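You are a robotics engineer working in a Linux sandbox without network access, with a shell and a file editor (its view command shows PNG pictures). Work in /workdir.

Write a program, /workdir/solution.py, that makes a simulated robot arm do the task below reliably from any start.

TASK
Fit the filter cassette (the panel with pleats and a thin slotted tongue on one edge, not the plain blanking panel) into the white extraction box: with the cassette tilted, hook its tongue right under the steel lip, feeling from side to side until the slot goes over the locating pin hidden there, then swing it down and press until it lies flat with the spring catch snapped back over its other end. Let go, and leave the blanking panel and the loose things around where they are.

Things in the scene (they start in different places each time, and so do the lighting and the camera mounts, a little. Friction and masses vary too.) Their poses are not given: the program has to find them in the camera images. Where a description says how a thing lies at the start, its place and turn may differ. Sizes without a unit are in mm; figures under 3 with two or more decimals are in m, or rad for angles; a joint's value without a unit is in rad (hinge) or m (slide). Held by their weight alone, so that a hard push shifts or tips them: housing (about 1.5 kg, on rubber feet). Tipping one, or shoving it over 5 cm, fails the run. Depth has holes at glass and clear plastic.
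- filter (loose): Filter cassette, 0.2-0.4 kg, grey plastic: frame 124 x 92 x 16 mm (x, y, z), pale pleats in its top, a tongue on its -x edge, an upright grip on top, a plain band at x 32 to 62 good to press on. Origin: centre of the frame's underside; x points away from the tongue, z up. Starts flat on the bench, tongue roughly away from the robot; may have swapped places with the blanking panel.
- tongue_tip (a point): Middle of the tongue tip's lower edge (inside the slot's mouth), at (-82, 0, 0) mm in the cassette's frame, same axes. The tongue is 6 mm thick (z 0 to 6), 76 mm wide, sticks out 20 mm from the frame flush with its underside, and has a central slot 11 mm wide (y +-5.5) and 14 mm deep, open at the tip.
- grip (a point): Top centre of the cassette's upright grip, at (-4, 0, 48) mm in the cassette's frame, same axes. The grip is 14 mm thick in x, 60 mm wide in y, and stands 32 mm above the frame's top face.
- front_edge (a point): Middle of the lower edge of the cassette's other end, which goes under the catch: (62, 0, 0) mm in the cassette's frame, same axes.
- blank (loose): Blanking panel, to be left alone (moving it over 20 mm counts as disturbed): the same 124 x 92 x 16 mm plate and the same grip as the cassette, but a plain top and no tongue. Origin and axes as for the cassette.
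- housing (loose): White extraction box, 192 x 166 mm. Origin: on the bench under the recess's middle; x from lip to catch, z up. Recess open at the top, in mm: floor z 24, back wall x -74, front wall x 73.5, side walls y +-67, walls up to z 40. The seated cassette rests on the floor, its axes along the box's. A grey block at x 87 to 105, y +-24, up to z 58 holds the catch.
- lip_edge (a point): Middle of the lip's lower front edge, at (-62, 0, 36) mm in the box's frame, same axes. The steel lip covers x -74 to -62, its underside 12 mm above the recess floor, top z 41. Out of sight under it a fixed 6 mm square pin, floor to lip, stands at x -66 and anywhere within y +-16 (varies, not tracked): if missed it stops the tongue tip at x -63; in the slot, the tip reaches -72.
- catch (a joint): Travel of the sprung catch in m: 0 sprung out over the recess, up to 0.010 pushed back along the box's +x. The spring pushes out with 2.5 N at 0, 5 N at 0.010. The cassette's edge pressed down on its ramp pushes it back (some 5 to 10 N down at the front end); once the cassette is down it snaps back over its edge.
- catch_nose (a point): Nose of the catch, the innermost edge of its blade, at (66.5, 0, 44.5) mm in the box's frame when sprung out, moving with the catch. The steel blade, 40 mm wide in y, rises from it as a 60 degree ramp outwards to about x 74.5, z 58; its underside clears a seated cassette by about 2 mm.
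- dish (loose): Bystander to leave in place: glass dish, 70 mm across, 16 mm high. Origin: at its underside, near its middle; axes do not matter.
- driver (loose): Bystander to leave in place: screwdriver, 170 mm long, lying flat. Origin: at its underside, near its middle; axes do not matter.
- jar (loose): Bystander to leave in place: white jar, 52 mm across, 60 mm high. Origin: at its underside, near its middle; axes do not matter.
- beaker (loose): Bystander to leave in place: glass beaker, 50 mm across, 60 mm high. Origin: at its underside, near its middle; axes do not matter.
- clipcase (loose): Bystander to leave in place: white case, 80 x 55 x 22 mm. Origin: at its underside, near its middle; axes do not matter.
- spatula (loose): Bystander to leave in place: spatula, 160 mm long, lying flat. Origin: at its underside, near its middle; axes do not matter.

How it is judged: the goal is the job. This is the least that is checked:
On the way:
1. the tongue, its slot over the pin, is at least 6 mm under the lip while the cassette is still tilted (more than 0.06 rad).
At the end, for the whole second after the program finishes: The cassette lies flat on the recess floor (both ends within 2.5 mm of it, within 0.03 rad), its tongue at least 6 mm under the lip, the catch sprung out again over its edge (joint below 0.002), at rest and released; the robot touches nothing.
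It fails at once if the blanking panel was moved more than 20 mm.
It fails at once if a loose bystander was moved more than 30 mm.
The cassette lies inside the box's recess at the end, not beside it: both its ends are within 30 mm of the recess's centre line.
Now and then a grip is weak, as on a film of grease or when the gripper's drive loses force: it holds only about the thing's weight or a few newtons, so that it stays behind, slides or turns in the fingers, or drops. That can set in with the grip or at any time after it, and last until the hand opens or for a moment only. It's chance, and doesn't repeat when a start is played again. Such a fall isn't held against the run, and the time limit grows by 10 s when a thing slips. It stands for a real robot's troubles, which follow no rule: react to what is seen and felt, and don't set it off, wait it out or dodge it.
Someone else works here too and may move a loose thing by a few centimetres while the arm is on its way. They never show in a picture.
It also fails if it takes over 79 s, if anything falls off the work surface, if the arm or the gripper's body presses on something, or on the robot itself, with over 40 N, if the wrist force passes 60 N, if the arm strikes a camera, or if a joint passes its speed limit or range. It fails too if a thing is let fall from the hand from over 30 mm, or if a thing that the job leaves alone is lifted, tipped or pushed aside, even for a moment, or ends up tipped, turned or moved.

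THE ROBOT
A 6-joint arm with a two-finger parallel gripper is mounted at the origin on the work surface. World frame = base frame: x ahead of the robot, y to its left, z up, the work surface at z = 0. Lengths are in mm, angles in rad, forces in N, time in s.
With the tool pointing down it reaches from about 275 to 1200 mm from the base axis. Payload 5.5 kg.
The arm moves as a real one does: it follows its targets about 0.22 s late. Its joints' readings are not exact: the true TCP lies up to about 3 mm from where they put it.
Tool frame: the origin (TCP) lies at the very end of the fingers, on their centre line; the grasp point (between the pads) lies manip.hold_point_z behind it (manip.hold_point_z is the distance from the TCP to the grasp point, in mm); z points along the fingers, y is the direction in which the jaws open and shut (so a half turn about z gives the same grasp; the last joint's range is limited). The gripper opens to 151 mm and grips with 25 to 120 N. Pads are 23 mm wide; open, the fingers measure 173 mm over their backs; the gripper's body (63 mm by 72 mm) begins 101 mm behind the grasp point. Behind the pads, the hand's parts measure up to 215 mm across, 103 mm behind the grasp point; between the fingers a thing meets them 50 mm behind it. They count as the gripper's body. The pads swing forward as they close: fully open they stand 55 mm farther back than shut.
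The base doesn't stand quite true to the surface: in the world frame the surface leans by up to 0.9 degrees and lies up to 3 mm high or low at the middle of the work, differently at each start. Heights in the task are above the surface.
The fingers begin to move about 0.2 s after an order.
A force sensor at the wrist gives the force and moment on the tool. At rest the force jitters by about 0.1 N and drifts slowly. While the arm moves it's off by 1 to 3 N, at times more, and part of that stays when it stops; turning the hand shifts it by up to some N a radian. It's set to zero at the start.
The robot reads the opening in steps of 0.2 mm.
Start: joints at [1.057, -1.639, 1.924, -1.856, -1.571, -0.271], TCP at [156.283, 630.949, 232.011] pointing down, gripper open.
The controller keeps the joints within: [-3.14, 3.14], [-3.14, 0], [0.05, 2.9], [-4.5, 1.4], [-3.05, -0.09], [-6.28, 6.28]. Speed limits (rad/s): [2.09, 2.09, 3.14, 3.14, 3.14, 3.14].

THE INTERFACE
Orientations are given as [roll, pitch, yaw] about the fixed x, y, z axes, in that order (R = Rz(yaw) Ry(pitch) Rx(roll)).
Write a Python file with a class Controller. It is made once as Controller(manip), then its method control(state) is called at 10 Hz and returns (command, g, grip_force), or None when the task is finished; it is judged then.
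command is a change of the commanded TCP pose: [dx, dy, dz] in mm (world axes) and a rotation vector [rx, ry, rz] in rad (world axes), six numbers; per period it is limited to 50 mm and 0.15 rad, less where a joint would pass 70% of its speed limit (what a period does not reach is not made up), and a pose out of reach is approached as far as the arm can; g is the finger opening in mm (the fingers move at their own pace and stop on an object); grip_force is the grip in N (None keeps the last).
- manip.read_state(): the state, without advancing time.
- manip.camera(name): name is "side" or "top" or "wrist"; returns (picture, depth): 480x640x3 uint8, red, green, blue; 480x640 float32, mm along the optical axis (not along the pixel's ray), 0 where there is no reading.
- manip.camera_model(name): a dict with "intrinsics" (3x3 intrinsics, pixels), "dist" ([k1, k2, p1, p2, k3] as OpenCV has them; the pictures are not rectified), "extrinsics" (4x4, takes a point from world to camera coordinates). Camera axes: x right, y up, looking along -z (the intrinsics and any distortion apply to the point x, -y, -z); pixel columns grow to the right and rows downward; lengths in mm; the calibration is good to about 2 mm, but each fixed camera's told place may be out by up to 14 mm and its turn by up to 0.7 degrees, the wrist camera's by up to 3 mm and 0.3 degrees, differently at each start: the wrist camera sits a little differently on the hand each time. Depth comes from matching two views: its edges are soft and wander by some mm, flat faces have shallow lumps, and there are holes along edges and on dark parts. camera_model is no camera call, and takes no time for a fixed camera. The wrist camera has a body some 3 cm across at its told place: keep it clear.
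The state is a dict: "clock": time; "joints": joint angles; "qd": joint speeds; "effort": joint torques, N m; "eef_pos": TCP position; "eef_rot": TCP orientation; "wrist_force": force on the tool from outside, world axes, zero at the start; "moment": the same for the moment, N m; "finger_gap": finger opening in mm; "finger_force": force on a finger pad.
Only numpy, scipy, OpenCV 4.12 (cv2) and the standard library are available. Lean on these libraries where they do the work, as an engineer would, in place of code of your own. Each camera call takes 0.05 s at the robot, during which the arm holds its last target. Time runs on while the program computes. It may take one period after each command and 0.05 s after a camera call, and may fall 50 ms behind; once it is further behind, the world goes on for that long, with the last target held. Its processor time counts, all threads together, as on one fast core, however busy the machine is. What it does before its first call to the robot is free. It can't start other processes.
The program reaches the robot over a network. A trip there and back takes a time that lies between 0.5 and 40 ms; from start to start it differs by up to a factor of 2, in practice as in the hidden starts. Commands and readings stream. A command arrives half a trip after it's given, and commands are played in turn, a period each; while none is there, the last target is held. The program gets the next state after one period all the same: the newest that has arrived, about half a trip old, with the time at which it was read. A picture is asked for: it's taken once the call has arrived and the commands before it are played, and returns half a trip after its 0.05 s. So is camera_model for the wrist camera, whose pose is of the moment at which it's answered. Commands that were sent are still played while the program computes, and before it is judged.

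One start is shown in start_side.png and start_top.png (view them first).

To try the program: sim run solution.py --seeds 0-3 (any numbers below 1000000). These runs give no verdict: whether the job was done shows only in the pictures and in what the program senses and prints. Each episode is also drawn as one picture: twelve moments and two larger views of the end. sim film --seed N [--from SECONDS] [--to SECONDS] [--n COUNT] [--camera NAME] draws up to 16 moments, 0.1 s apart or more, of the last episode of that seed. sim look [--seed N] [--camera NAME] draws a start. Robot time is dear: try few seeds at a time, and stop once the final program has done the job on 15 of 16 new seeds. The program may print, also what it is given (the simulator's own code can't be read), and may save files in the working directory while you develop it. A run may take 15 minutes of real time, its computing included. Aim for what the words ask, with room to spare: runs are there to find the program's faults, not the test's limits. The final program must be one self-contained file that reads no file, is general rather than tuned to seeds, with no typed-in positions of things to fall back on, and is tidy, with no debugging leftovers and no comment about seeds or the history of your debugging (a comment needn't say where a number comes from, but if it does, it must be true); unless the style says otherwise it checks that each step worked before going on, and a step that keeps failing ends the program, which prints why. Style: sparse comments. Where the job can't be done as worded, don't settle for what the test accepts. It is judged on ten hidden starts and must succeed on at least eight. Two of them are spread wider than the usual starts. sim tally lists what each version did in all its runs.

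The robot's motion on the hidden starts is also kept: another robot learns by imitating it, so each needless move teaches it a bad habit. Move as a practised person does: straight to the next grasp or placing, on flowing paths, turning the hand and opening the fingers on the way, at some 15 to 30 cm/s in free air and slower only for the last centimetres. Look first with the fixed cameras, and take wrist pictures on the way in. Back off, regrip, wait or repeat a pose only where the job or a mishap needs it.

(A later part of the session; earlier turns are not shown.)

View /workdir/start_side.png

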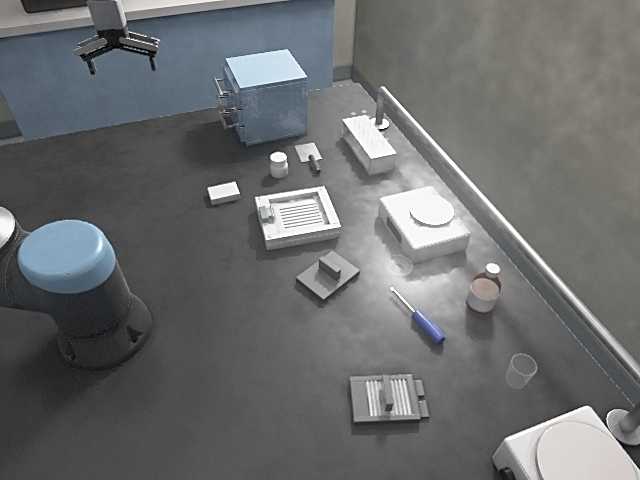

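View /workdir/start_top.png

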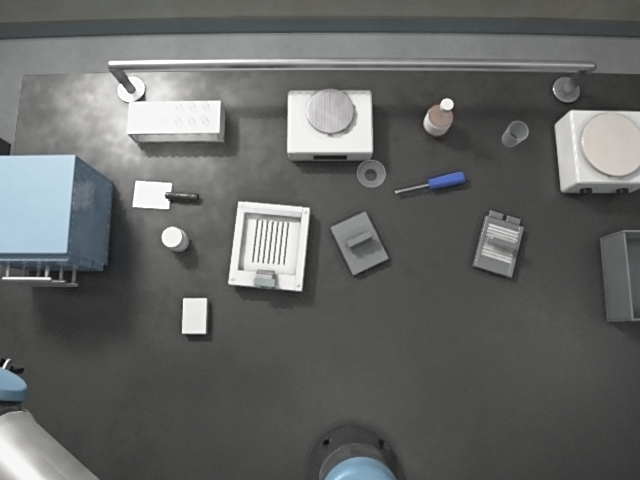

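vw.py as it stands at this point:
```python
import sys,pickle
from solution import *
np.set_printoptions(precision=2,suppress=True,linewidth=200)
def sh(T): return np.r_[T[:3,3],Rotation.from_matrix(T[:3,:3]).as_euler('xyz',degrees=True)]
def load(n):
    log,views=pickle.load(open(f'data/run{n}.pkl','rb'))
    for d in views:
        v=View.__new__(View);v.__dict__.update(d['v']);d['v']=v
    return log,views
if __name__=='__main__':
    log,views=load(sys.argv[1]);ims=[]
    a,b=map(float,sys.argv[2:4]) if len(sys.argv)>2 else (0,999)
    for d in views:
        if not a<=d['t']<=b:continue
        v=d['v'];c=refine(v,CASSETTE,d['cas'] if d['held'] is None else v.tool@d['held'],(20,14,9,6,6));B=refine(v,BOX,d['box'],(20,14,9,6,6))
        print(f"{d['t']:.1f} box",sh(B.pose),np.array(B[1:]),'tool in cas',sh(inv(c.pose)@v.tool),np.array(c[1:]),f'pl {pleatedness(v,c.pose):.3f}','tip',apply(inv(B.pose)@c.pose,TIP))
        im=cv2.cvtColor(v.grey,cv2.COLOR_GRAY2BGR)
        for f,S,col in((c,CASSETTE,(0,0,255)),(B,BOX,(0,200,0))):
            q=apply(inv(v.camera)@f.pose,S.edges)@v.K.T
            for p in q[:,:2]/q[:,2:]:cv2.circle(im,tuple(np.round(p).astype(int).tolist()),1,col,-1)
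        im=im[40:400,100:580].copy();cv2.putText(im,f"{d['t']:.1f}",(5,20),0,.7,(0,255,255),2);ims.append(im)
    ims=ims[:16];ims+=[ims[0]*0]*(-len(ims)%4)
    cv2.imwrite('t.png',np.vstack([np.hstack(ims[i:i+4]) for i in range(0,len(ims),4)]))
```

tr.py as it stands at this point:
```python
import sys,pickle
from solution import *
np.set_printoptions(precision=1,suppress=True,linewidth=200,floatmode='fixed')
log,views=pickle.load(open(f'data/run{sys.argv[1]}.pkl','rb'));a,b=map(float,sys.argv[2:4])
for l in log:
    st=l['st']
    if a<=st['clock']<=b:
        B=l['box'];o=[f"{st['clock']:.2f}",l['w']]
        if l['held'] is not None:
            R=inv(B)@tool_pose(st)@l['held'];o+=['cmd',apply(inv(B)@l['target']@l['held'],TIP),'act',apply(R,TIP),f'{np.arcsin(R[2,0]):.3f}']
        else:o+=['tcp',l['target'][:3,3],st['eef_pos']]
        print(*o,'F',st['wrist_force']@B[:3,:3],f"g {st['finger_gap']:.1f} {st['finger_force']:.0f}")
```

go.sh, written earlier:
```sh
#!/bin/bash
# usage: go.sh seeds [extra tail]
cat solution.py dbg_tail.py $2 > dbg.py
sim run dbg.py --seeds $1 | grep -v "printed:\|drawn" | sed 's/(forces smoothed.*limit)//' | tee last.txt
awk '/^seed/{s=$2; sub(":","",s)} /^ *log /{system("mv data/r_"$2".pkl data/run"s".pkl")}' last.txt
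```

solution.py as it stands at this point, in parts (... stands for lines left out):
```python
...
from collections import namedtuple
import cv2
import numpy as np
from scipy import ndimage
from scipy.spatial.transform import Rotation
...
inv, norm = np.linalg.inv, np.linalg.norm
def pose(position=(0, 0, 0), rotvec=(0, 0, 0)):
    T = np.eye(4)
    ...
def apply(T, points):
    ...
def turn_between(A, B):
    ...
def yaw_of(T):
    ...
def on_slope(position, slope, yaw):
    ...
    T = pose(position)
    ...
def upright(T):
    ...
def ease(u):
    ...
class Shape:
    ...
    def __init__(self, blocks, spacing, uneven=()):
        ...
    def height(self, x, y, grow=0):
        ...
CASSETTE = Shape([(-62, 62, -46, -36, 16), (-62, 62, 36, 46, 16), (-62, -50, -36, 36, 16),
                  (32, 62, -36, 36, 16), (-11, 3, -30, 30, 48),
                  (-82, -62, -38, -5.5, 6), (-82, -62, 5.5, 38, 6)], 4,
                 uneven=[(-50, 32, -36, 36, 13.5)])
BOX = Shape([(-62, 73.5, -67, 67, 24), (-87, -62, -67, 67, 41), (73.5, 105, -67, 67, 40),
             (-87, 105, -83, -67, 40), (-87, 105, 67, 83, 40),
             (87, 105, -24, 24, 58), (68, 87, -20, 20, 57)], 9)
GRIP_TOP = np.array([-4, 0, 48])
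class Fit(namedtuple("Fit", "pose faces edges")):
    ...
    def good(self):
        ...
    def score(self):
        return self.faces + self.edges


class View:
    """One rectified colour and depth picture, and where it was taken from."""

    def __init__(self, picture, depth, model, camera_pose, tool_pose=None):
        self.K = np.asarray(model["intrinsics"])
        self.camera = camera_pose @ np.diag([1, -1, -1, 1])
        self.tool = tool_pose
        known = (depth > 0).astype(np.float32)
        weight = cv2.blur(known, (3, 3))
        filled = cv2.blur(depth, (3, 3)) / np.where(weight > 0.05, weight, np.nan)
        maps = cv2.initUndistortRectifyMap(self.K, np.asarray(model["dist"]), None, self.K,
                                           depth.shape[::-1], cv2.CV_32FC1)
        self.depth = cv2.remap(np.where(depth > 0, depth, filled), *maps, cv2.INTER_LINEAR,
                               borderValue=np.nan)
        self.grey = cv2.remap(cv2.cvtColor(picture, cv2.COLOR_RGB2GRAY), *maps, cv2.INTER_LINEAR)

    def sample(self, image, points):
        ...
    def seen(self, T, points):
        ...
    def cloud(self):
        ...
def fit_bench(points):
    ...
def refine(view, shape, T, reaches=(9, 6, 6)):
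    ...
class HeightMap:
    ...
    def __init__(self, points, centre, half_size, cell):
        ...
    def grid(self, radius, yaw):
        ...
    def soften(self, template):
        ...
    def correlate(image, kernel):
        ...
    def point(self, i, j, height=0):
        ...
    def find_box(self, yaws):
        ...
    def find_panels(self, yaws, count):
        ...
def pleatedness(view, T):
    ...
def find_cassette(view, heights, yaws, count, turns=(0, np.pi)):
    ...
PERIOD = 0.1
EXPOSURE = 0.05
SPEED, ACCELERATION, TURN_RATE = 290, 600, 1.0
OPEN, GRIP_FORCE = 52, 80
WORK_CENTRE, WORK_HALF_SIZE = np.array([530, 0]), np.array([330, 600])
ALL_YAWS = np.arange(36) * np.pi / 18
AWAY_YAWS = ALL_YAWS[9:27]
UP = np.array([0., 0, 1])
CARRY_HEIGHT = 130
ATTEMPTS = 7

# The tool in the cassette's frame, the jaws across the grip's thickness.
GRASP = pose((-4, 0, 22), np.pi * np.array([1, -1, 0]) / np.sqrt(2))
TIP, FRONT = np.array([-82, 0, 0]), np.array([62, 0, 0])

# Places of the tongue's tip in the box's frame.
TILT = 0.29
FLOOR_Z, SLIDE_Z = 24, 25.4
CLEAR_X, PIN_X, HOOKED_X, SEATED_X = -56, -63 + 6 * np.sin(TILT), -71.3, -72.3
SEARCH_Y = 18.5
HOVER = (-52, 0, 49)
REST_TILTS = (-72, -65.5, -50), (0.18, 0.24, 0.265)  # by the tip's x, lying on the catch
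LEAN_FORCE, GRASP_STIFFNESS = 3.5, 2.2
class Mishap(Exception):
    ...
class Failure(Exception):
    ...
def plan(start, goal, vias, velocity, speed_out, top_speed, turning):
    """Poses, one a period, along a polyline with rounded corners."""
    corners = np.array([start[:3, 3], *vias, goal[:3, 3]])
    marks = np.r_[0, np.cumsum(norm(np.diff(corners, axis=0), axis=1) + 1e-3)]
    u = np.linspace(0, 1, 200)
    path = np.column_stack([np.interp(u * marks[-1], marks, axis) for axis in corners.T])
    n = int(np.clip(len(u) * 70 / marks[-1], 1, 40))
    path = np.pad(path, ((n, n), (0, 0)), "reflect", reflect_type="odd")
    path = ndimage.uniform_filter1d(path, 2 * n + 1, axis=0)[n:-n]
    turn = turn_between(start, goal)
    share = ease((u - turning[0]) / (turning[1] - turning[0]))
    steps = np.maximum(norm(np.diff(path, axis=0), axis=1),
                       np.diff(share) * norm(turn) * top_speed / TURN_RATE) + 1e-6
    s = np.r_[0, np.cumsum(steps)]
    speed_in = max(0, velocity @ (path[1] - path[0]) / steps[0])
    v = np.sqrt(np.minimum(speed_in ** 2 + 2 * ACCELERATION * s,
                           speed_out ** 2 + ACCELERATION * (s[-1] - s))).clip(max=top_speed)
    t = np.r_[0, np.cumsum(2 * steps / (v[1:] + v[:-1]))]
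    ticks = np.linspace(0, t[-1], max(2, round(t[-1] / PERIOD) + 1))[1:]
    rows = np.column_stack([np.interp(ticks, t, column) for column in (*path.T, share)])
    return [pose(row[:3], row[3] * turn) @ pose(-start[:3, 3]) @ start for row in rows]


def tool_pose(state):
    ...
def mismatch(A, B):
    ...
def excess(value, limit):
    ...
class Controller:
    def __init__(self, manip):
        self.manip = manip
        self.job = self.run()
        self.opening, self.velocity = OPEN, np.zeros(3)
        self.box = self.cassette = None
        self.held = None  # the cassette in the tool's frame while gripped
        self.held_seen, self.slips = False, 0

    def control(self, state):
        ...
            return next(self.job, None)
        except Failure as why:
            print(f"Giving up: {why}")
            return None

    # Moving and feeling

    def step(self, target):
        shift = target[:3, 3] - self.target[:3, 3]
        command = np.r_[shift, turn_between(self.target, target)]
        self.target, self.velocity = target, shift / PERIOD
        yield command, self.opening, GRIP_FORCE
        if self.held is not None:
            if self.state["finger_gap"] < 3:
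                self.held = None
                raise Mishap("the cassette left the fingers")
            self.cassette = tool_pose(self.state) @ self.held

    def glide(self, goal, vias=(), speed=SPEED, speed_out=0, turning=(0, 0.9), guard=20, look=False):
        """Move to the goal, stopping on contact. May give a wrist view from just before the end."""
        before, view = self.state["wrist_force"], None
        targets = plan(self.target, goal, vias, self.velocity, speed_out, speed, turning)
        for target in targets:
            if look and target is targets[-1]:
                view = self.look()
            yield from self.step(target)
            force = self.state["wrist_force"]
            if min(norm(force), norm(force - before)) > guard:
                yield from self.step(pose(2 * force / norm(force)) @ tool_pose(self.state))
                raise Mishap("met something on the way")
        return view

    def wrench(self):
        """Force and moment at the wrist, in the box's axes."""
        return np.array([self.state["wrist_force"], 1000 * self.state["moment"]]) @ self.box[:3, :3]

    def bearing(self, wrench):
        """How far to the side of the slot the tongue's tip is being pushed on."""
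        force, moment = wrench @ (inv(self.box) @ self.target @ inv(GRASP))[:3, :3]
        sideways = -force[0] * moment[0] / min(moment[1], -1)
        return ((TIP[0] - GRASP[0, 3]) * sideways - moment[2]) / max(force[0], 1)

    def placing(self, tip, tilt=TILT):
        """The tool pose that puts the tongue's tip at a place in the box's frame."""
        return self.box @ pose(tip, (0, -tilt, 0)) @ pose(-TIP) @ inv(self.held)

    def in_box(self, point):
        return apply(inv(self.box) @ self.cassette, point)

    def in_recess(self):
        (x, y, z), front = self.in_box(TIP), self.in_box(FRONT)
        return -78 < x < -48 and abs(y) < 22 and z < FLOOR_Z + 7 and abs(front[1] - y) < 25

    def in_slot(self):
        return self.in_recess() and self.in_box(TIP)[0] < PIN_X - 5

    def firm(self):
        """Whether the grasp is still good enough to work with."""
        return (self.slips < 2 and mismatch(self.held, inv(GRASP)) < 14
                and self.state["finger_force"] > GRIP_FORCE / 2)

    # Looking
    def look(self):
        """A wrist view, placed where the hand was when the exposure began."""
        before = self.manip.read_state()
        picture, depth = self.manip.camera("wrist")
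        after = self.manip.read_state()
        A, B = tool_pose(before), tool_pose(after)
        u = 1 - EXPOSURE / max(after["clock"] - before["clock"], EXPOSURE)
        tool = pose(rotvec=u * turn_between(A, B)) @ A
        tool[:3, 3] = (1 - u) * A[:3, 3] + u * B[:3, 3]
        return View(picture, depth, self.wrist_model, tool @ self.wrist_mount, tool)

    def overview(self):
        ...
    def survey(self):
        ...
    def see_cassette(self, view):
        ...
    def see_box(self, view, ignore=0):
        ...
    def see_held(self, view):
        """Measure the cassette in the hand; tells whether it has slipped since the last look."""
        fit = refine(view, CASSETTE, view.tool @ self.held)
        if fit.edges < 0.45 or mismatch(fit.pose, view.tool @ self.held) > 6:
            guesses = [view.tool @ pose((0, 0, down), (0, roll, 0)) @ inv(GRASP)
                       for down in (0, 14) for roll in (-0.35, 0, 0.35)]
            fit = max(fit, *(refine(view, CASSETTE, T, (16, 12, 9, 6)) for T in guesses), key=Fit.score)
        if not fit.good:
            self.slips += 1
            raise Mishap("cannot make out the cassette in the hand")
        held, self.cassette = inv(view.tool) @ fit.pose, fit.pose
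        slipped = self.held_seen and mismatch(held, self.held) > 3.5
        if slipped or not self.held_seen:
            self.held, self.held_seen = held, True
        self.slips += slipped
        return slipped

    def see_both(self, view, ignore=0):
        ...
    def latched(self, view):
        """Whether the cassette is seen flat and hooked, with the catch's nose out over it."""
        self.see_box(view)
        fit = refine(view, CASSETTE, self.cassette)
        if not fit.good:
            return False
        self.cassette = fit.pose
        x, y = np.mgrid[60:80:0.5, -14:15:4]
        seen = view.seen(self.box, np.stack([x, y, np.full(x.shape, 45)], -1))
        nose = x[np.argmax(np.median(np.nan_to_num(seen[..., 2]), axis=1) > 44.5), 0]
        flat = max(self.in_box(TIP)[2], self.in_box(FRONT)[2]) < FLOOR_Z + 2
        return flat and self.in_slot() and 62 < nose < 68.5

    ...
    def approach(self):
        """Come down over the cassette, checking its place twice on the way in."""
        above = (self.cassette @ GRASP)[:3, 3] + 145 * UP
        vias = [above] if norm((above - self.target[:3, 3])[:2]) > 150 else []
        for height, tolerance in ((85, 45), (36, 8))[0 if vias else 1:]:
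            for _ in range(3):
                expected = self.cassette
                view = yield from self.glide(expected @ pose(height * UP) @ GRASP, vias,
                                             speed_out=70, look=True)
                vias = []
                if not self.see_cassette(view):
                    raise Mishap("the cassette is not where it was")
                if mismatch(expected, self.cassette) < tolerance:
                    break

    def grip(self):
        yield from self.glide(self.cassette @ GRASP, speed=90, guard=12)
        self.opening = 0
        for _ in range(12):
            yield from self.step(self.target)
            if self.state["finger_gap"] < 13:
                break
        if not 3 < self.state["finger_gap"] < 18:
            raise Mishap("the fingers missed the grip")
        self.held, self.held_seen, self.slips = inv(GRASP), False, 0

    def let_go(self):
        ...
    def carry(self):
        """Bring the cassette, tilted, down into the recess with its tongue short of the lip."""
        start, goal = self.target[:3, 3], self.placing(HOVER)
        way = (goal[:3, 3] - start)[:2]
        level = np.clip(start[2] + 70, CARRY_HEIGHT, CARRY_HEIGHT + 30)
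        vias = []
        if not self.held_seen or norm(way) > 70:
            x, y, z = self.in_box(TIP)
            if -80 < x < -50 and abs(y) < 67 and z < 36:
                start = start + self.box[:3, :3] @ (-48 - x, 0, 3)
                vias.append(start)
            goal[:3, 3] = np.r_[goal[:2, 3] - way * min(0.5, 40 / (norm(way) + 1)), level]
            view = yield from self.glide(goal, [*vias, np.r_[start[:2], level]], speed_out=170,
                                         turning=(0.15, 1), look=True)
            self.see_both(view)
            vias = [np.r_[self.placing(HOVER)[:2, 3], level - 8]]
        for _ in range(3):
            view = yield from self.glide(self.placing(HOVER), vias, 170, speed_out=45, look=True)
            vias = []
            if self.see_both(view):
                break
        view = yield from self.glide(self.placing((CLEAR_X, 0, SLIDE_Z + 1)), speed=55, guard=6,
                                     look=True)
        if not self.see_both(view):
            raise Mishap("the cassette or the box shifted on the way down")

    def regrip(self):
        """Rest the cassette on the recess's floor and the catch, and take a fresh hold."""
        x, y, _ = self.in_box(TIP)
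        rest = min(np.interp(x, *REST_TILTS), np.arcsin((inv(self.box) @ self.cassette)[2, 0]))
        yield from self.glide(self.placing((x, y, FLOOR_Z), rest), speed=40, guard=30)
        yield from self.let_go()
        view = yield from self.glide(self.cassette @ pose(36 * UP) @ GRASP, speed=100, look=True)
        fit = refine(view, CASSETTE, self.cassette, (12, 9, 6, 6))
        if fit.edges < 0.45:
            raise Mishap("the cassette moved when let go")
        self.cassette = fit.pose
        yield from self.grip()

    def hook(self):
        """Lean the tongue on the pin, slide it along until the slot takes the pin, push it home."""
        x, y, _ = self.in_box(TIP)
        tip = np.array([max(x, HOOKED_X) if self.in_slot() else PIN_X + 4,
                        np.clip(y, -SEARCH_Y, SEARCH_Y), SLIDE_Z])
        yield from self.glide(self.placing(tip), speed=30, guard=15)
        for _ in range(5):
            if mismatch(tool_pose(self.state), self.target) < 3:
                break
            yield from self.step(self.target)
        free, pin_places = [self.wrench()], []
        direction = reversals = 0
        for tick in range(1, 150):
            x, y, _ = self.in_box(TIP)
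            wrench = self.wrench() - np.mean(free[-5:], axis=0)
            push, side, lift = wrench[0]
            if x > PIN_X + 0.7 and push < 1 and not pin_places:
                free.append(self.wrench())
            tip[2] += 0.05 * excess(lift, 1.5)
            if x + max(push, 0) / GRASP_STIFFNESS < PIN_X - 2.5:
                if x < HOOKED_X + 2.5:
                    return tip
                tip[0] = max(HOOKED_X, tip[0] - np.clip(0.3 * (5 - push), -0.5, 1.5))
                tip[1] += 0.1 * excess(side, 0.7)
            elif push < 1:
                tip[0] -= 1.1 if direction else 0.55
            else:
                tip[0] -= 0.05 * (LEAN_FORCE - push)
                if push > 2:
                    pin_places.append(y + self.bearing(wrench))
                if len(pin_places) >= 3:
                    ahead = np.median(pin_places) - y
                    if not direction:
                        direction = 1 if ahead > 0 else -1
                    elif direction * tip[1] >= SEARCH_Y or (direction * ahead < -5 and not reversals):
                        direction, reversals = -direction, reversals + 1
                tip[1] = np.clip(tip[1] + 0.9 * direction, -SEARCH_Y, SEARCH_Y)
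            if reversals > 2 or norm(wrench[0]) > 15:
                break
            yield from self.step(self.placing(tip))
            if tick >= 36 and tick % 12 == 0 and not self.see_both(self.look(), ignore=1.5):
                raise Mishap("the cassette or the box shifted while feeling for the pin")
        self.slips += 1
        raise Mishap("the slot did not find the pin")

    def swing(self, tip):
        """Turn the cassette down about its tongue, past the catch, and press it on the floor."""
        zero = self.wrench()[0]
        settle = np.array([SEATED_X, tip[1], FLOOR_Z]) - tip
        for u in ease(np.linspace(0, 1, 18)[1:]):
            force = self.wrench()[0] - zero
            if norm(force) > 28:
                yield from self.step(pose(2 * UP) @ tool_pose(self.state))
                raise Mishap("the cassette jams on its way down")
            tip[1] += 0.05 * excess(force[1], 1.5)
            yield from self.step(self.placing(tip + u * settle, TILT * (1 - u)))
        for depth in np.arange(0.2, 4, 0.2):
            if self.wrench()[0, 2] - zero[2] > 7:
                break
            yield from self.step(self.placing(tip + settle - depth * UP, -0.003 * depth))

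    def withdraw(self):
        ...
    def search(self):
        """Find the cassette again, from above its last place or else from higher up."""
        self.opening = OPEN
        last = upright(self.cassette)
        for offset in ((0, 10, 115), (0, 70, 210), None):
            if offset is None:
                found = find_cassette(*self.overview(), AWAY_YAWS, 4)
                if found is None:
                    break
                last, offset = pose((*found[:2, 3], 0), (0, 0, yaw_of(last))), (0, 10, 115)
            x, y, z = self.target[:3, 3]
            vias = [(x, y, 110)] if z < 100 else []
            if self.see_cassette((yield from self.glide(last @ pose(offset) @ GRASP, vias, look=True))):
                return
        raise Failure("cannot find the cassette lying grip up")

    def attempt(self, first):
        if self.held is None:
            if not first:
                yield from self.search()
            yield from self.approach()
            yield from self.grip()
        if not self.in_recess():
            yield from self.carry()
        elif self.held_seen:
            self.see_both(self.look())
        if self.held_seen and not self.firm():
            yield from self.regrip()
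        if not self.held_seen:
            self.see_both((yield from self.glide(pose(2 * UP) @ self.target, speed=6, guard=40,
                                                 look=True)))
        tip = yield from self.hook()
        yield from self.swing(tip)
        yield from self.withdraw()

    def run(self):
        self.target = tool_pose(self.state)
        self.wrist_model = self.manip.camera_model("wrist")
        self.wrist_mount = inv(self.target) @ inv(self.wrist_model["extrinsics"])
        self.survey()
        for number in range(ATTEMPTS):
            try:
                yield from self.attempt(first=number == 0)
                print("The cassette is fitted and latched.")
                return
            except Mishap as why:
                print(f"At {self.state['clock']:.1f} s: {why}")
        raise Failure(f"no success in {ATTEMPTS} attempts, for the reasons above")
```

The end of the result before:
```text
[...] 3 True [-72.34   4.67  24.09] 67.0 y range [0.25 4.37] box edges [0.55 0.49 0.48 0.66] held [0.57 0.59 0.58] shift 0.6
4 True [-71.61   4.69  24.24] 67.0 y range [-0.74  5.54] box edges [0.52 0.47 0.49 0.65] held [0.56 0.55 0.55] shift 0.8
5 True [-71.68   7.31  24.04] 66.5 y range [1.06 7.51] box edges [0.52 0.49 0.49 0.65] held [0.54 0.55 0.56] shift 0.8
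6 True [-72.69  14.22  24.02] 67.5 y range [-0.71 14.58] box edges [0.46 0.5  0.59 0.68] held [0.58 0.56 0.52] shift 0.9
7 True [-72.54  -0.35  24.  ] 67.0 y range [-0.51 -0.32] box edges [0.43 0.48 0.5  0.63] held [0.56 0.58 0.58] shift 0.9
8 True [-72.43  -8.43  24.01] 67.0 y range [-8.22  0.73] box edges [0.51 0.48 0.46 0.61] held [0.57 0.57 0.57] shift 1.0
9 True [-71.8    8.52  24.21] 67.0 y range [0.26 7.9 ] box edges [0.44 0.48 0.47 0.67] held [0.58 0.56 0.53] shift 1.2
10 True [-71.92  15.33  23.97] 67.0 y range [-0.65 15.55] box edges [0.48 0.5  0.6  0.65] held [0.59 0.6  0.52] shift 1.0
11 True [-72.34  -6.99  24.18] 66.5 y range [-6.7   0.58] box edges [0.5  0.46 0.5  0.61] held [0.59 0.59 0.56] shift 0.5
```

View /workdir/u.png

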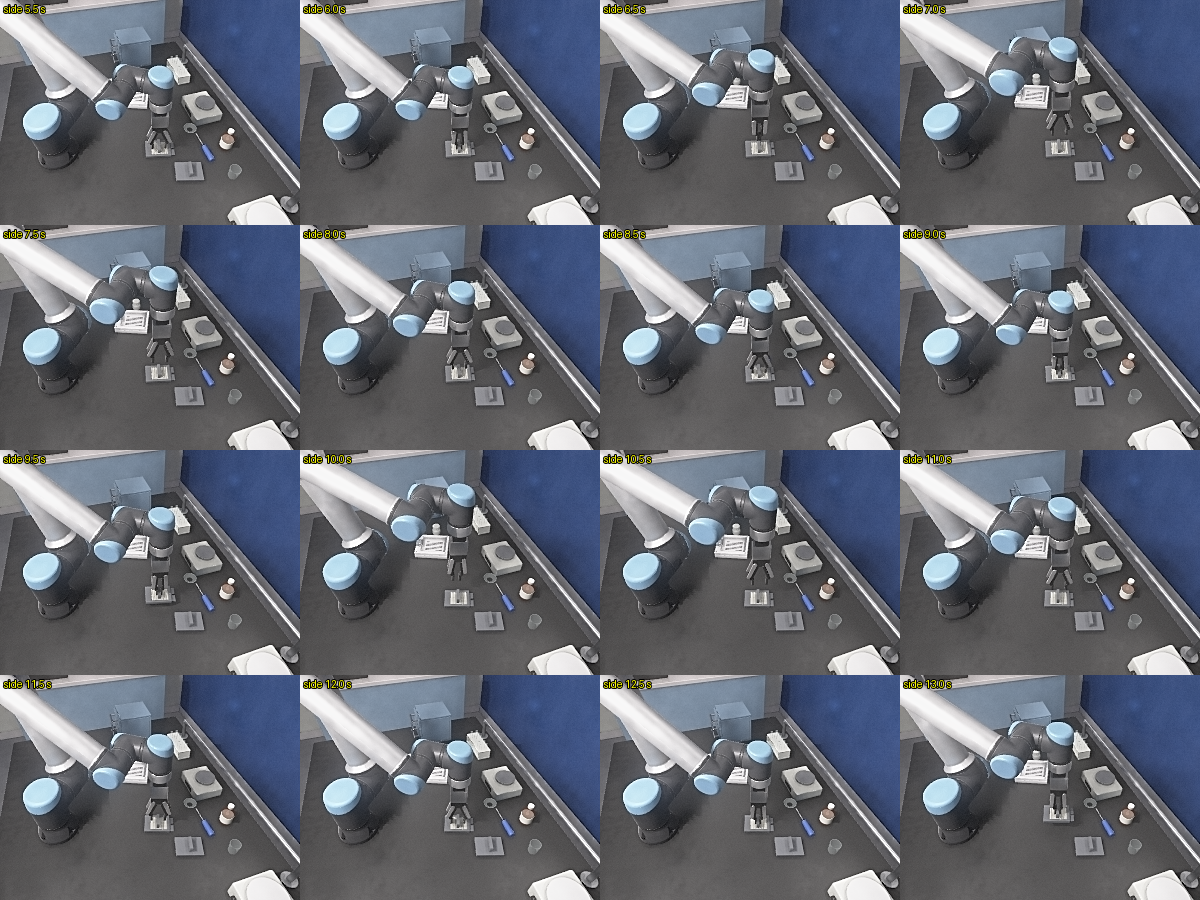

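```bash
cd /workdir; mk(){ cat > inj.py <<E
Dbg=Controller
class Controller(Dbg):
    n=0
    def inject(s,r,w,st):
        if s.n==0 and s.held is not None and w.startswith('$1') and ($2): s.n=1;print('inject',st['clock'],s.in_box(TIP))
        if 1<=s.n<=$3:
            s.n+=1;$4
        return r
E
}; declare -f mk > mk.sh
mk carry "s.in_box(TIP)[1]<330" 2 "return r[0],30,r[2]"; ./go.sh 4 inj.py
mk carry "s.in_box(TIP)[1]<150" 2 "return r[0],30,r[2]"; ./go.sh 5 inj.py
mk carry "s.in_box(TIP)[1]<25" 2 "return r[0],30,r[2]"; ./go.sh 6 inj.py
mk carry "s.in_box(TIP)[1]<25" 1 "s.slips=2"; ./go.sh 7 inj.py
```

```text
seed 4: ran (22.3 s, 0.62 s of it while the program computed)
  peaks : {'wrist_N': 15.77, 'joint_speed': 0.42}
    inject 7.9167 [-132.54  324.51   98.24]
    At 8.6 s: the cassette left the fingers
    The cassette is fitted and latched.
    log 563630 end tip [-71.55   4.57  24.12] front [72.45  5.55 24.3 ] t 20.975
1 run
seed 5: ran (22.76 s, 0.51 s of it while the program computed)
  peaks : {'wrist_N': 21.61, 'joint_speed': 0.49}
    inject 9.1667 [-44.45 123.36  87.81]
    At 9.9 s: the cassette left the fingers
    The cassette is fitted and latched.
    log 532397 end tip [-71.79   7.26  24.11] front [72.21  6.37 24.05] t 21.425
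1 run
seed 6: stopped at 8.62 s: the force at the wrist passed 60 N (8.62 s, 0.5 s of it while the program computed)
  peaks : {'wrist_N': 62.48, 'joint_speed': 0.36}
    inject 7.9417 [-57.91  22.52  77.38]
1 run
seed 7: ran (19.38 s, 0.5 s of it while the program computed)
  peaks : {'wrist_N': 18.43, 'joint_speed': 0.34}
    inject 8.4417 [-57.16  16.63  74.37]
    The cassette is fitted and latched.
    log 432263 end tip [-72.72  -1.08  23.95] front [71.28 -1.29 24.15] t 18.0583
1 run
```

```bash
cd /workdir; sim film --seed 6 --from 7.8 --to 8.7 --n 9 --camera wrist; cp "$(ls -t pics/*.png | head -1)" u.png; python3 vw.py 5 9 16; python3 tr.py 7 9 13 | cut -c1-130
```

View /workdir/u.png

View /workdir/t.png

```text
picture: /workdir/pics/part_1_6.png
9.2 box [532.31 333.3    1.95  -0.74  -0.29 175.03] [0.84 0.52] tool in cas [ -4.81  -0.41  23.63 179.98  -0.08 -89.96] [0.67 0.53] pl 0.215 tip [-44.09 117.27  86.07]
9.8 box [530.43 333.23   1.58  -0.57  -0.38 174.83] [0.58 0.56] tool in cas [  -4.8   -12.11   28.65 -179.69    7.46  -88.19] [0.02 0.01] pl 0.117 tip [-50.94  25.15  68.56]
10.8 box [530.81 334.11   1.52  -0.75  -0.43 175.07] [0.58 0.57] tool in cas [ -1.79   3.    26.88 169.31  -1.77 -91.46] [0. 0.] pl 0.121 tip [-52.51  15.35  83.11]
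11.5 box [531.28 333.85   2.03  -0.71  -0.41 174.96] [0.59 0.61] tool in cas [ -2.66 -18.06  70.71 178.23   5.74 -89.86] [0.64 0.7 ] pl 0.122 tip [-51.39  44.72  45.72]
13.4 box [531.47 333.96   1.06  -0.97  -0.15 174.84] [0.56 0.54] tool in cas [  -4.73    0.36   22.71 -179.93    0.11  -90.16] [0.68 0.58] pl 0.167 tip [-48.57  43.66  79.52]
14.0 box [530.1  333.74   1.75  -0.72  -0.4  174.83] [0.41 0.46] tool in cas [  -4.63    0.29   22.82 -179.94    0.27  -90.2 ] [0.68 0.55] pl 0.216 tip [-52.31   5.25  77.67]
14.6 box [530.42 334.14   1.59  -0.74  -0.35 174.9 ] [0.36 0.5 ] tool in cas [  -5.09    0.09   22.84 -179.97    0.36  -90.13] [0.68 0.57] pl 0.217 tip [-53.67   0.7   38.45]
9.03 carry/glide cmd [-56.0  -0.0  26.4] act [-53.8  -0.4  40.6] 0.290 F [-0.1 -0.3 -3.0] g 9.6 82
9.21 regrip/glide cmd [-54.5  -0.5  25.1] act [-54.7  -0.4  31.5] 0.291 F [-0.2  0.0 -3.6] g 9.6 82
9.31 regrip/glide cmd [-53.5  -0.6  24.0] act [-55.1  -0.3  28.9] 0.291 F [-0.5  0.1 -3.1] g 9.6 82
9.41 regrip/let_go tcp [417.7 271.3  69.4] [420.3 271.0  74.1] F [-0.2 -0.2 -2.7] g 9.6 82
9.51 regrip/let_go tcp [417.7 271.3  69.4] [419.2 271.1  71.9] F [ 0.1  0.0 -2.8] g 9.6 82
9.61 regrip/let_go tcp [417.7 271.3  69.4] [418.2 271.2  70.5] F [ 0.4 -0.5 -2.7] g 9.6 82
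9.71 regrip/glide tcp [418.3 271.3  72.0] [417.8 271.3  69.8] F [ 0.2 -0.1  0.1] g 19.8 0
9.81 regrip/glide tcp [420.3 271.0  79.6] [417.8 271.3  69.6] F [ 0.0  0.1 -0.1] g 35.9 0
9.91 regrip/glide tcp [422.7 270.7  88.7] [417.8 271.3  70.2] F [-0.0  0.0 -0.2] g 51.1 0
10.01 regrip/glide tcp [425.0 270.4  97.4] [418.5 271.2  73.0] F [ 0.1 -0.6 -0.5] g 52.0 0
10.11 regrip/glide tcp [426.7 270.2 103.9] [420.0 271.0  78.6] F [ 0.2 -0.2 -0.6] g 52.0 0
10.21 regrip/glide tcp [427.7 270.1 107.7] [422.0 270.8  86.0] F [ 0.3 -0.2 -0.4] g 52.0 0
10.31 regrip/glide tcp [428.1 270.0 109.0] [424.2 270.6  93.6] F [ 0.2 -0.5 -0.2] g 52.0 0
10.49 regrip/grip/glide tcp [427.3 270.1 106.4] [426.9 270.2 103.7] F [-0.2  0.0  0.3] g 52.0 0
10.59 regrip/grip/glide tcp [425.1 270.3  98.9] [427.5 270.1 106.3] F [-0.2 -0.1  0.4] g 52.0 0
10.69 regrip/grip/glide tcp [422.6 270.5  90.6] [427.7 270.1 107.1] F [-0.1 -0.1  0.6] g 52.0 0
10.79 regrip/grip/glide tcp [420.1 270.7  82.4] [427.1 270.2 104.9] F [-0.1 -0.0  0.6] g 52.0 0
10.89 regrip/grip/glide tcp [418.2 270.9  75.8] [425.5 270.3  99.7] F [ 0.2 -0.3  0.3] g 52.0 0
10.99 regrip/grip/glide tcp [417.0 271.0  71.8] [423.4 270.5  92.9] F [-0.8 -0.5  0.1] g 52.0 0
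11.09 regrip/grip/glide tcp [416.6 271.0  70.4] [421.2 270.6  85.7] F [-0.1 -0.1 -0.7] g 52.0 0
11.19 regrip/grip tcp [416.6 271.0  70.4] [419.3 270.8  79.4] F [ 0.6 -0.5 -0.3] g 52.0 0
11.29 regrip/grip tcp [416.6 271.0  70.4] [417.8 270.9  75.0] F [ 0.4  0.2 -0.4] g 52.0 0
11.39 regrip/grip tcp [416.6 271.0  70.4] [417.1 270.9  72.5] F [ 0.0 -0.1 -0.5] g 52.0 0
11.49 regrip/grip tcp [416.6 271.0  70.4] [416.8 271.0  71.3] F [-0.1 -0.1 -0.3] g 41.7 0
11.59 regrip/grip tcp [416.6 271.0  70.4] [416.6 271.0  70.8] F [-0.1  0.2 -0.2] g 25.7 0
11.69 glide cmd [-54.5  -0.7  25.2] act [-54.7  -0.7  24.9] 0.261 F [ 2.5  1.2 19.2] g 10.9 58
11.79 glide cmd [-54.5  -0.7  25.9] act [-55.3  -0.9  25.3] 0.260 F [ 0.1  0.8 11.3] g 9.4 81
11.89 glide cmd [-54.5  -0.7  26.6] act [-55.3  -0.9  25.4] 0.260 F [-0.9  0.2  7.4] g 9.2 81
12.07 hook/glide cmd [-53.5  -1.0  25.1] act [-51.8  -1.0  24.1] 0.265 F [-1.2 -0.1 -0.3] g 9.2 82
12.18 hook/glide cmd [-55.8  -0.9  25.0] act [-51.5  -0.9  24.3] 0.265 F [-0.1  0.1 -2.2] g 9.2 82
12.28 hook/glide cmd [-57.3  -1.0  25.4] act [-51.8  -0.9  24.5] 0.268 F [ 0.2  0.1 -2.9] g 9.2 82
12.38 hook cmd [-57.3  -1.0  25.4] act [-53.1  -0.9  24.7] 0.275 F [ 0.3 -0.2 -2.8] g 9.2 82
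12.47 hook cmd [-57.3  -1.0  25.4] act [-54.8  -0.9  24.9] 0.282 F [ 0.1  0.3 -2.6] g 9.2 82
12.57 hook cmd [-57.8  -1.0  25.4] act [-56.1  -0.9  25.1] 0.286 F [-0.1  0.1 -2.8] g 9.2 82
12.68 hook cmd [-58.4  -1.0  25.4] act [-56.7  -1.0  25.2] 0.289 F [-0.2 -0.4 -2.7] g 9.2 82
12.78 hook cmd [-58.9  -1.0  25.4] act [-57.1  -1.0  25.2] 0.290 F [-0.0 -0.1 -2.8] g 9.2 82
12.88 hook cmd [-59.5  -1.0  25.4] act [-57.5  -1.0  25.2] 0.290 F [ 0.0 -0.3 -2.9] g 9.2 82
12.97 hook cmd [-60.0  -1.0  25.4] act [-58.0  -1.0  25.2] 0.290 F [ 0.1 -0.3 -2.7] g 9.2 82
```

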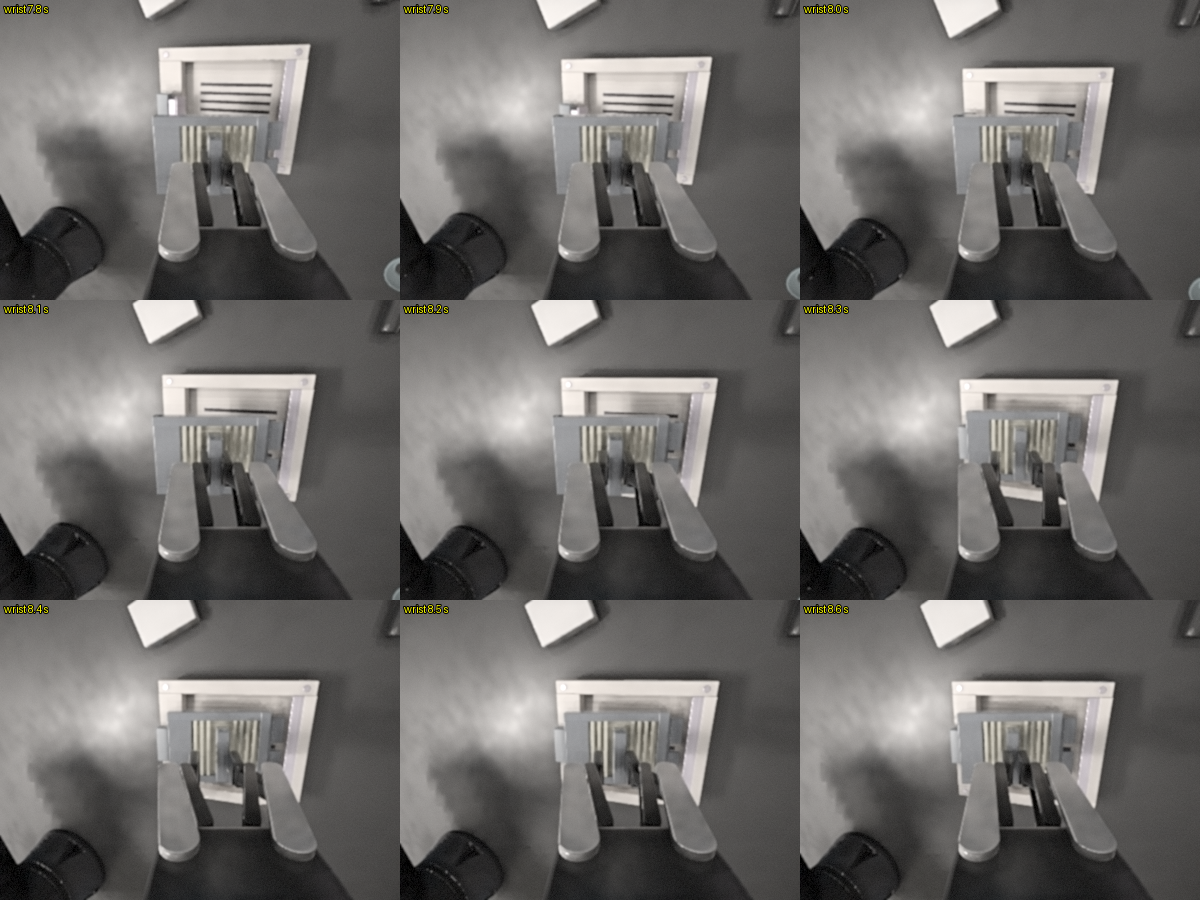

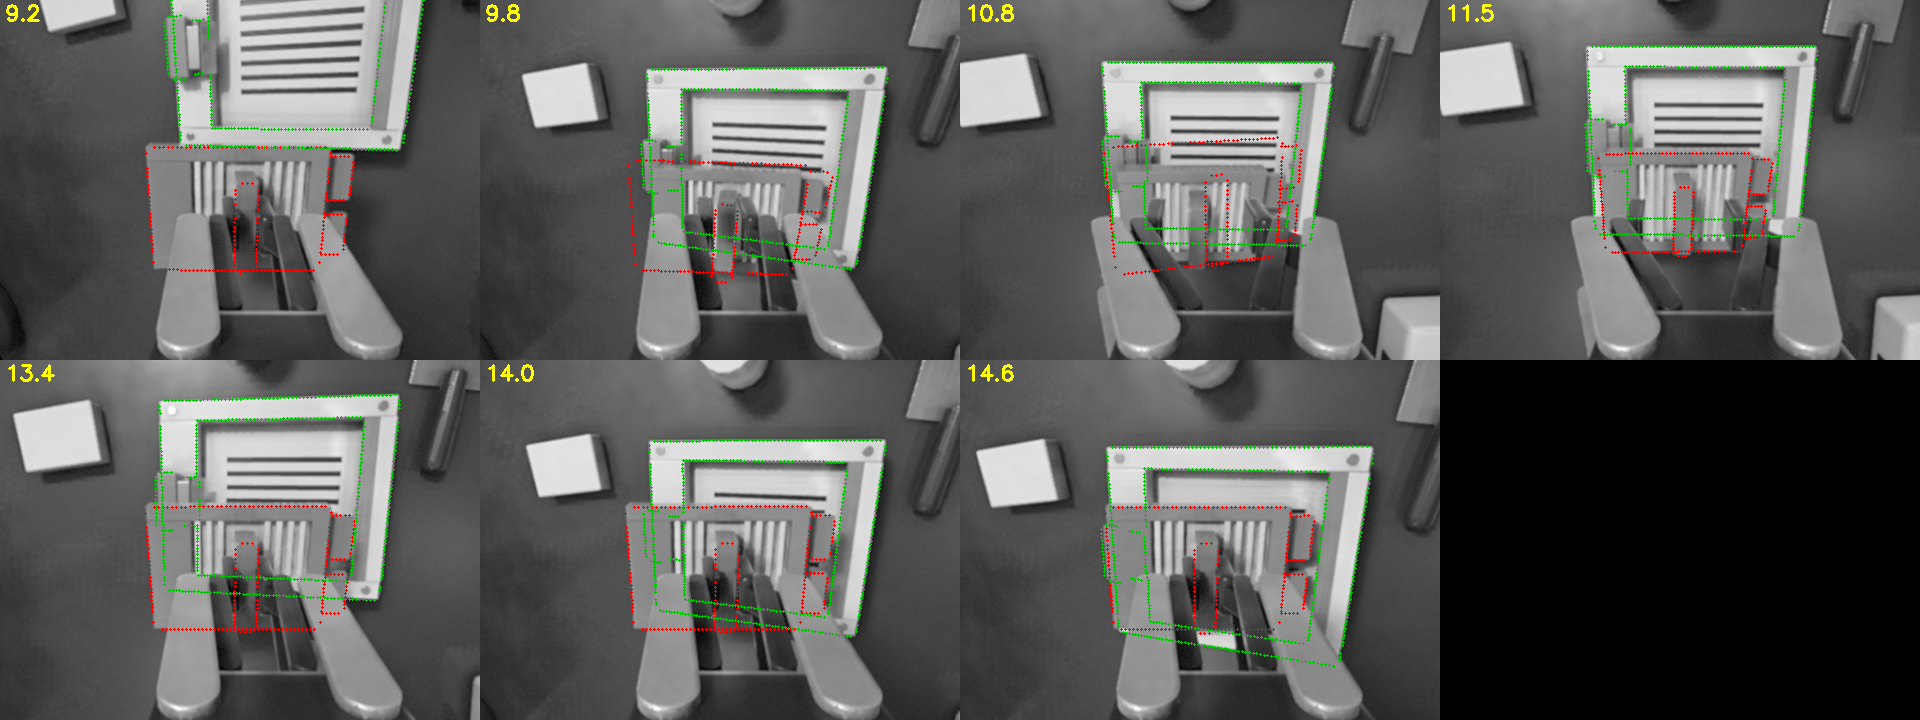

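```bash
cd /workdir; python3 - <<'E'
s=open('solution.py').read()
def rep(a,b):
    global s
    assert s.count(a)==1,(a,s.count(a));s=s.replace(a,b)
rep("    n = int(np.clip(len(u) * 70",'''    radius = norm(path[:, :2], axis=1, keepdims=True)
    path[:, :2] *= np.maximum(1, min(INNER_RADIUS, *radius[[0, -1], 0]) / radius)
    n = int(np.clip(len(u) * 70''')
rep("CARRY_HEIGHT = 130\n","CARRY_HEIGHT, INNER_RADIUS = 130, 330\n")
rep("        self.held_seen, self.slips = False, 0\n","        self.held_gap = None  # the finger opening when it was last seen there\n        self.grasp, self.slips = GRASP.copy(), 0\n")
a=s.index("    def step(self");b=s.index("    def wrench(self")
s=s[:a]+'''    def step(self, target):
        shift, turn = target[:3, 3] - self.target[:3, 3], turn_between(self.target, target)
        command = np.r_[shift, turn] / max(1, norm(shift) / 40, norm(turn) / 0.14)
        position = self.target[:3, 3]
        self.target = pose(position + command[:3], command[3:]) @ pose(-position) @ self.target
        self.velocity = command[:3] / PERIOD
        yield command, self.opening, GRIP_FORCE
        if self.held is not None:
            if self.state["finger_gap"] < 3:
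                self.held = None
                raise Mishap("the cassette left the fingers")
            self.cassette = tool_pose(self.state) @ self.held

    def glide(self, goal, vias=(), speed=SPEED, speed_out=0, turning=(0, 0.9), guard=20, look=False):
        """Move to the goal, stopping on contact. May give a wrist view from just before the end."""
        before, view = self.state["wrist_force"], None
        targets = plan(self.target, goal, vias, self.velocity, speed_out, speed, turning)
        for target in targets:
            if look and target is targets[-1]:
                view = self.look()
            yield from self.step(target)
            force = self.state["wrist_force"]
            if min(norm(force), norm(force - before)) > guard:
                raise Mishap("met something on the way")
            self.feel_grip()
        return view

    def feel_grip(self):
        """The fingers give a little when the grip slides between them."""
        if self.held is not None and self.held_gap is not None:
            if abs(self.state["finger_gap"] - self.held_gap) > 0.9:
                raise Mishap("the cassette slid in the fingers")

    def brake(self):
        """The arm lags its target, so a descent is stopped by aiming above the hand."""
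        here = tool_pose(self.state)
        lag = here[2, 3] - self.target[2, 3]
        if lag > 3 and not (self.held is not None and self.in_slot()):
            yield from self.step(pose((lag + min(lag, 12)) * UP) @ self.target)
        elif norm(self.state["wrist_force"]) > 12:
            yield from self.step(here)
        for _ in range(3 if self.held is not None else 0):
            yield from self.step(self.target)

'''+s[b:]
rep("    def in_recess(self):",'''    def tilt(self):
        return np.arcsin((inv(self.box) @ self.cassette)[2, 0])

    def in_recess(self):''')
rep("    def firm(self):",'''    def hooked(self):
        return self.in_recess() and self.in_box(TIP)[0] < HOOKED_X + 2

    def firm(self):''')
rep('''        slipped = self.held_seen and mismatch(held, self.held) > 3.5
        if slipped or not self.held_seen:
            self.held, self.held_seen = held, True
''','''        slipped = self.held_gap is not None and mismatch(held, self.held) > 3
        if self.held_gap is None:
            # The jaws centre the grip, which shows the camera's error across them.
            self.grasp[0, 3] = np.clip(inv(held)[0, 3], GRASP[0, 3] - 4, GRASP[0, 3] + 4)
        if self.held_gap is None or mismatch(held, self.held) > 1.5:
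            self.held = held
        self.held_gap = view.finger_gap
''')
rep("camera_pose, tool_pose=None):","camera_pose, tool=None, finger_gap=None):")
rep("self.tool = tool_pose\n","self.tool, self.finger_gap = tool, finger_gap\n")
rep("        return View(picture, depth, self.wrist_model, tool @ self.wrist_mount, tool)","        return View(picture, depth, self.wrist_model, tool @ self.wrist_mount, tool,\n                    before[\"finger_gap\"])")
rep("flat and self.in_slot() and","flat and self.hooked() and")
rep("expected @ pose(height * UP) @ GRASP","expected @ pose(height * UP) @ self.grasp")
rep("self.glide(self.cassette @ GRASP, speed=90","self.glide(self.cassette @ self.grasp, speed=80")
rep("self.held, self.held_seen, self.slips = inv(GRASP), False, 0\n",'''self.held, self.held_gap, self.slips = inv(self.grasp), None, 0
        if self.in_recess():
            # Closing pushes the pads forward: ease off before measuring the hold.
            eased = self.target @ pose(-1.2 * UP)
            self.see_both((yield from self.glide(eased, speed=2.5, guard=45, look=True)))
''')
rep("if not self.held_seen or norm(way) > 70:","if self.held_gap is None or norm(way) > 70:")
rep("speed_out=45, look","speed_out=30, look")
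rep("speed=55, guard=6,","speed=32, guard=4,")
rep("min(np.interp(x, *REST_TILTS), np.arcsin((inv(self.box) @ self.cassette)[2, 0]))","min(np.interp(x, *REST_TILTS), self.tilt())")
rep("self.cassette @ pose(36 * UP) @ GRASP, speed=100","self.cassette @ pose(30 * UP) @ self.grasp, speed=100")
rep("    def hook(self):",'''    def put_down(self):
        """Lower a cassette whose place in the hand is unknown until it touches, and let go."""
        hanging = self.state["wrist_force"][2]
        while self.state["wrist_force"][2] < min(hanging + 3, 3) and self.target[2, 3] > 25:
            yield from self.step(pose(-1.5 * UP) @ self.target)
        yield from self.step(tool_pose(self.state))
        yield from self.let_go()

    def hook(self):''')
rep("            yield from self.step(self.placing(tip))\n","            yield from self.step(self.placing(tip))\n            self.feel_grip()\n")
rep("def swing(self, tip):","def swing(self, tip, tilt):");rep("TILT * (1 - u)","tilt * (1 - u)")
rep('''                yield from self.step(pose(2 * UP) @ tool_pose(self.state))
                raise Mishap("the cassette jams''','''                raise Mishap("the cassette jams''')
rep('''        last = upright(self.cassette)
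''','''        clear = self.state["finger_gap"] > 45 and self.target[2, 3] > self.cassette[2, 3] + 80
        if clear and self.see_cassette(self.look()):
            return
        last = upright(self.cassette)
''')
a=s.index("    def attempt(self");b=s.index("    def run(self")
s=s[:a]+'''    def recover(self):
        yield from self.brake()
        if self.held is not None and self.slips > 2:
            yield from self.put_down()
        if self.held is None:
            yield from self.search()
        else:
            self.see_both(self.look())

    def attempt(self):
        if self.held is None:
            yield from self.approach()
            yield from self.grip()
        if not self.in_recess():
            yield from self.carry()
        if not self.firm():
            yield from self.regrip()
        if self.hooked():
            yield from self.swing(self.in_box(TIP), self.tilt())
        else:
            yield from self.swing((yield from self.hook()), TILT)
        yield from self.withdraw()

'''+s[b:]
rep("                yield from self.attempt(first=number == 0)\n","                if number:\n                    yield from self.recover()\n                yield from self.attempt()\n")
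rep("ATTEMPTS = 7","ATTEMPTS = 9")
open('solution.py','w').write(s)
E
cat > an6.py <<'E'
from vw import *
import copy,time
rng=np.random.default_rng(0);res={}
def rec(k,ok,t):res.setdefault(k,[]).append((ok,time.time()-t))
def jit(T,d,a):
    th=rng.uniform(0,6.3);return pose((d*np.cos(th),d*np.sin(th),0))@T@pose(rotvec=(0,0,rng.uniform(-a,a)))
for n in(2,3,8,9,10):
    log,views=load(n)
    for i in(0,1):
        v=views[i]['v'];c=Controller(None);c.cassette=views[i]['cas'];c.see_cassette(v);T=c.cassette
        for d in(10,25,40,55,70,90):
            c.cassette=jit(T,d,.5);t=time.time();rec(f'cas{i}',c.see_cassette(v) and mismatch(T,c.cassette)<2,t)
    for i in(2,3,4):
        v=views[i]['v'];c=Controller(None);c.box=views[i]['box'];c.held=views[i]['held'];c.see_both(v);T=c.box;C=c.cassette
        for d in(5,10,15,25,40,55,70):
            c.box=jit(T,d,.3*d/50);t=time.time()
            try:c.see_box(v);ok=mismatch(T,c.box)<1.5
            except Mishap:ok=False
            if not ok:print(n,i,d,mismatch(T,c.box))
            rec(f'box{i}',ok,t)
        for k in range(8):
            w=copy.copy(v);p=(rng.uniform(-10,10),0,-rng.uniform(-5,20)),(0,rng.uniform(-.5,.5),0);w.tool=v.tool@pose(*p);c.held=inv(GRASP);t=time.time()
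            try:c.see_held(w);ok=mismatch(C,c.cassette)<1.5;m=mismatch(C,c.cassette)
            except Mishap:ok=False;m=None
            if not ok:print('held',np.ravel(p),m)
            rec('held',ok,t)
for k,r in res.items():print(k,np.mean(r,0)[0],np.max(r,0)[1])
E
python3 an6.py
```

```text
Traceback (most recent call last):
  File "/workdir/an6.py", line 14, in <module>
    v=views[i]['v'];c=Controller(None);c.box=views[i]['box'];c.held=views[i]['held'];c.see_both(v);T=c.box;C=c.cassette
                                                                                     ~~~~~~~~~~^^^
  File "/workdir/solution.py", line 532, in see_both
    slipped = self.see_held(view)
  File "/workdir/solution.py", line 526, in see_held
    self.held_gap = view.finger_gap
                    ^^^^^^^^^^^^^^^
AttributeError: 'View' object has no attribute 'finger_gap'
```

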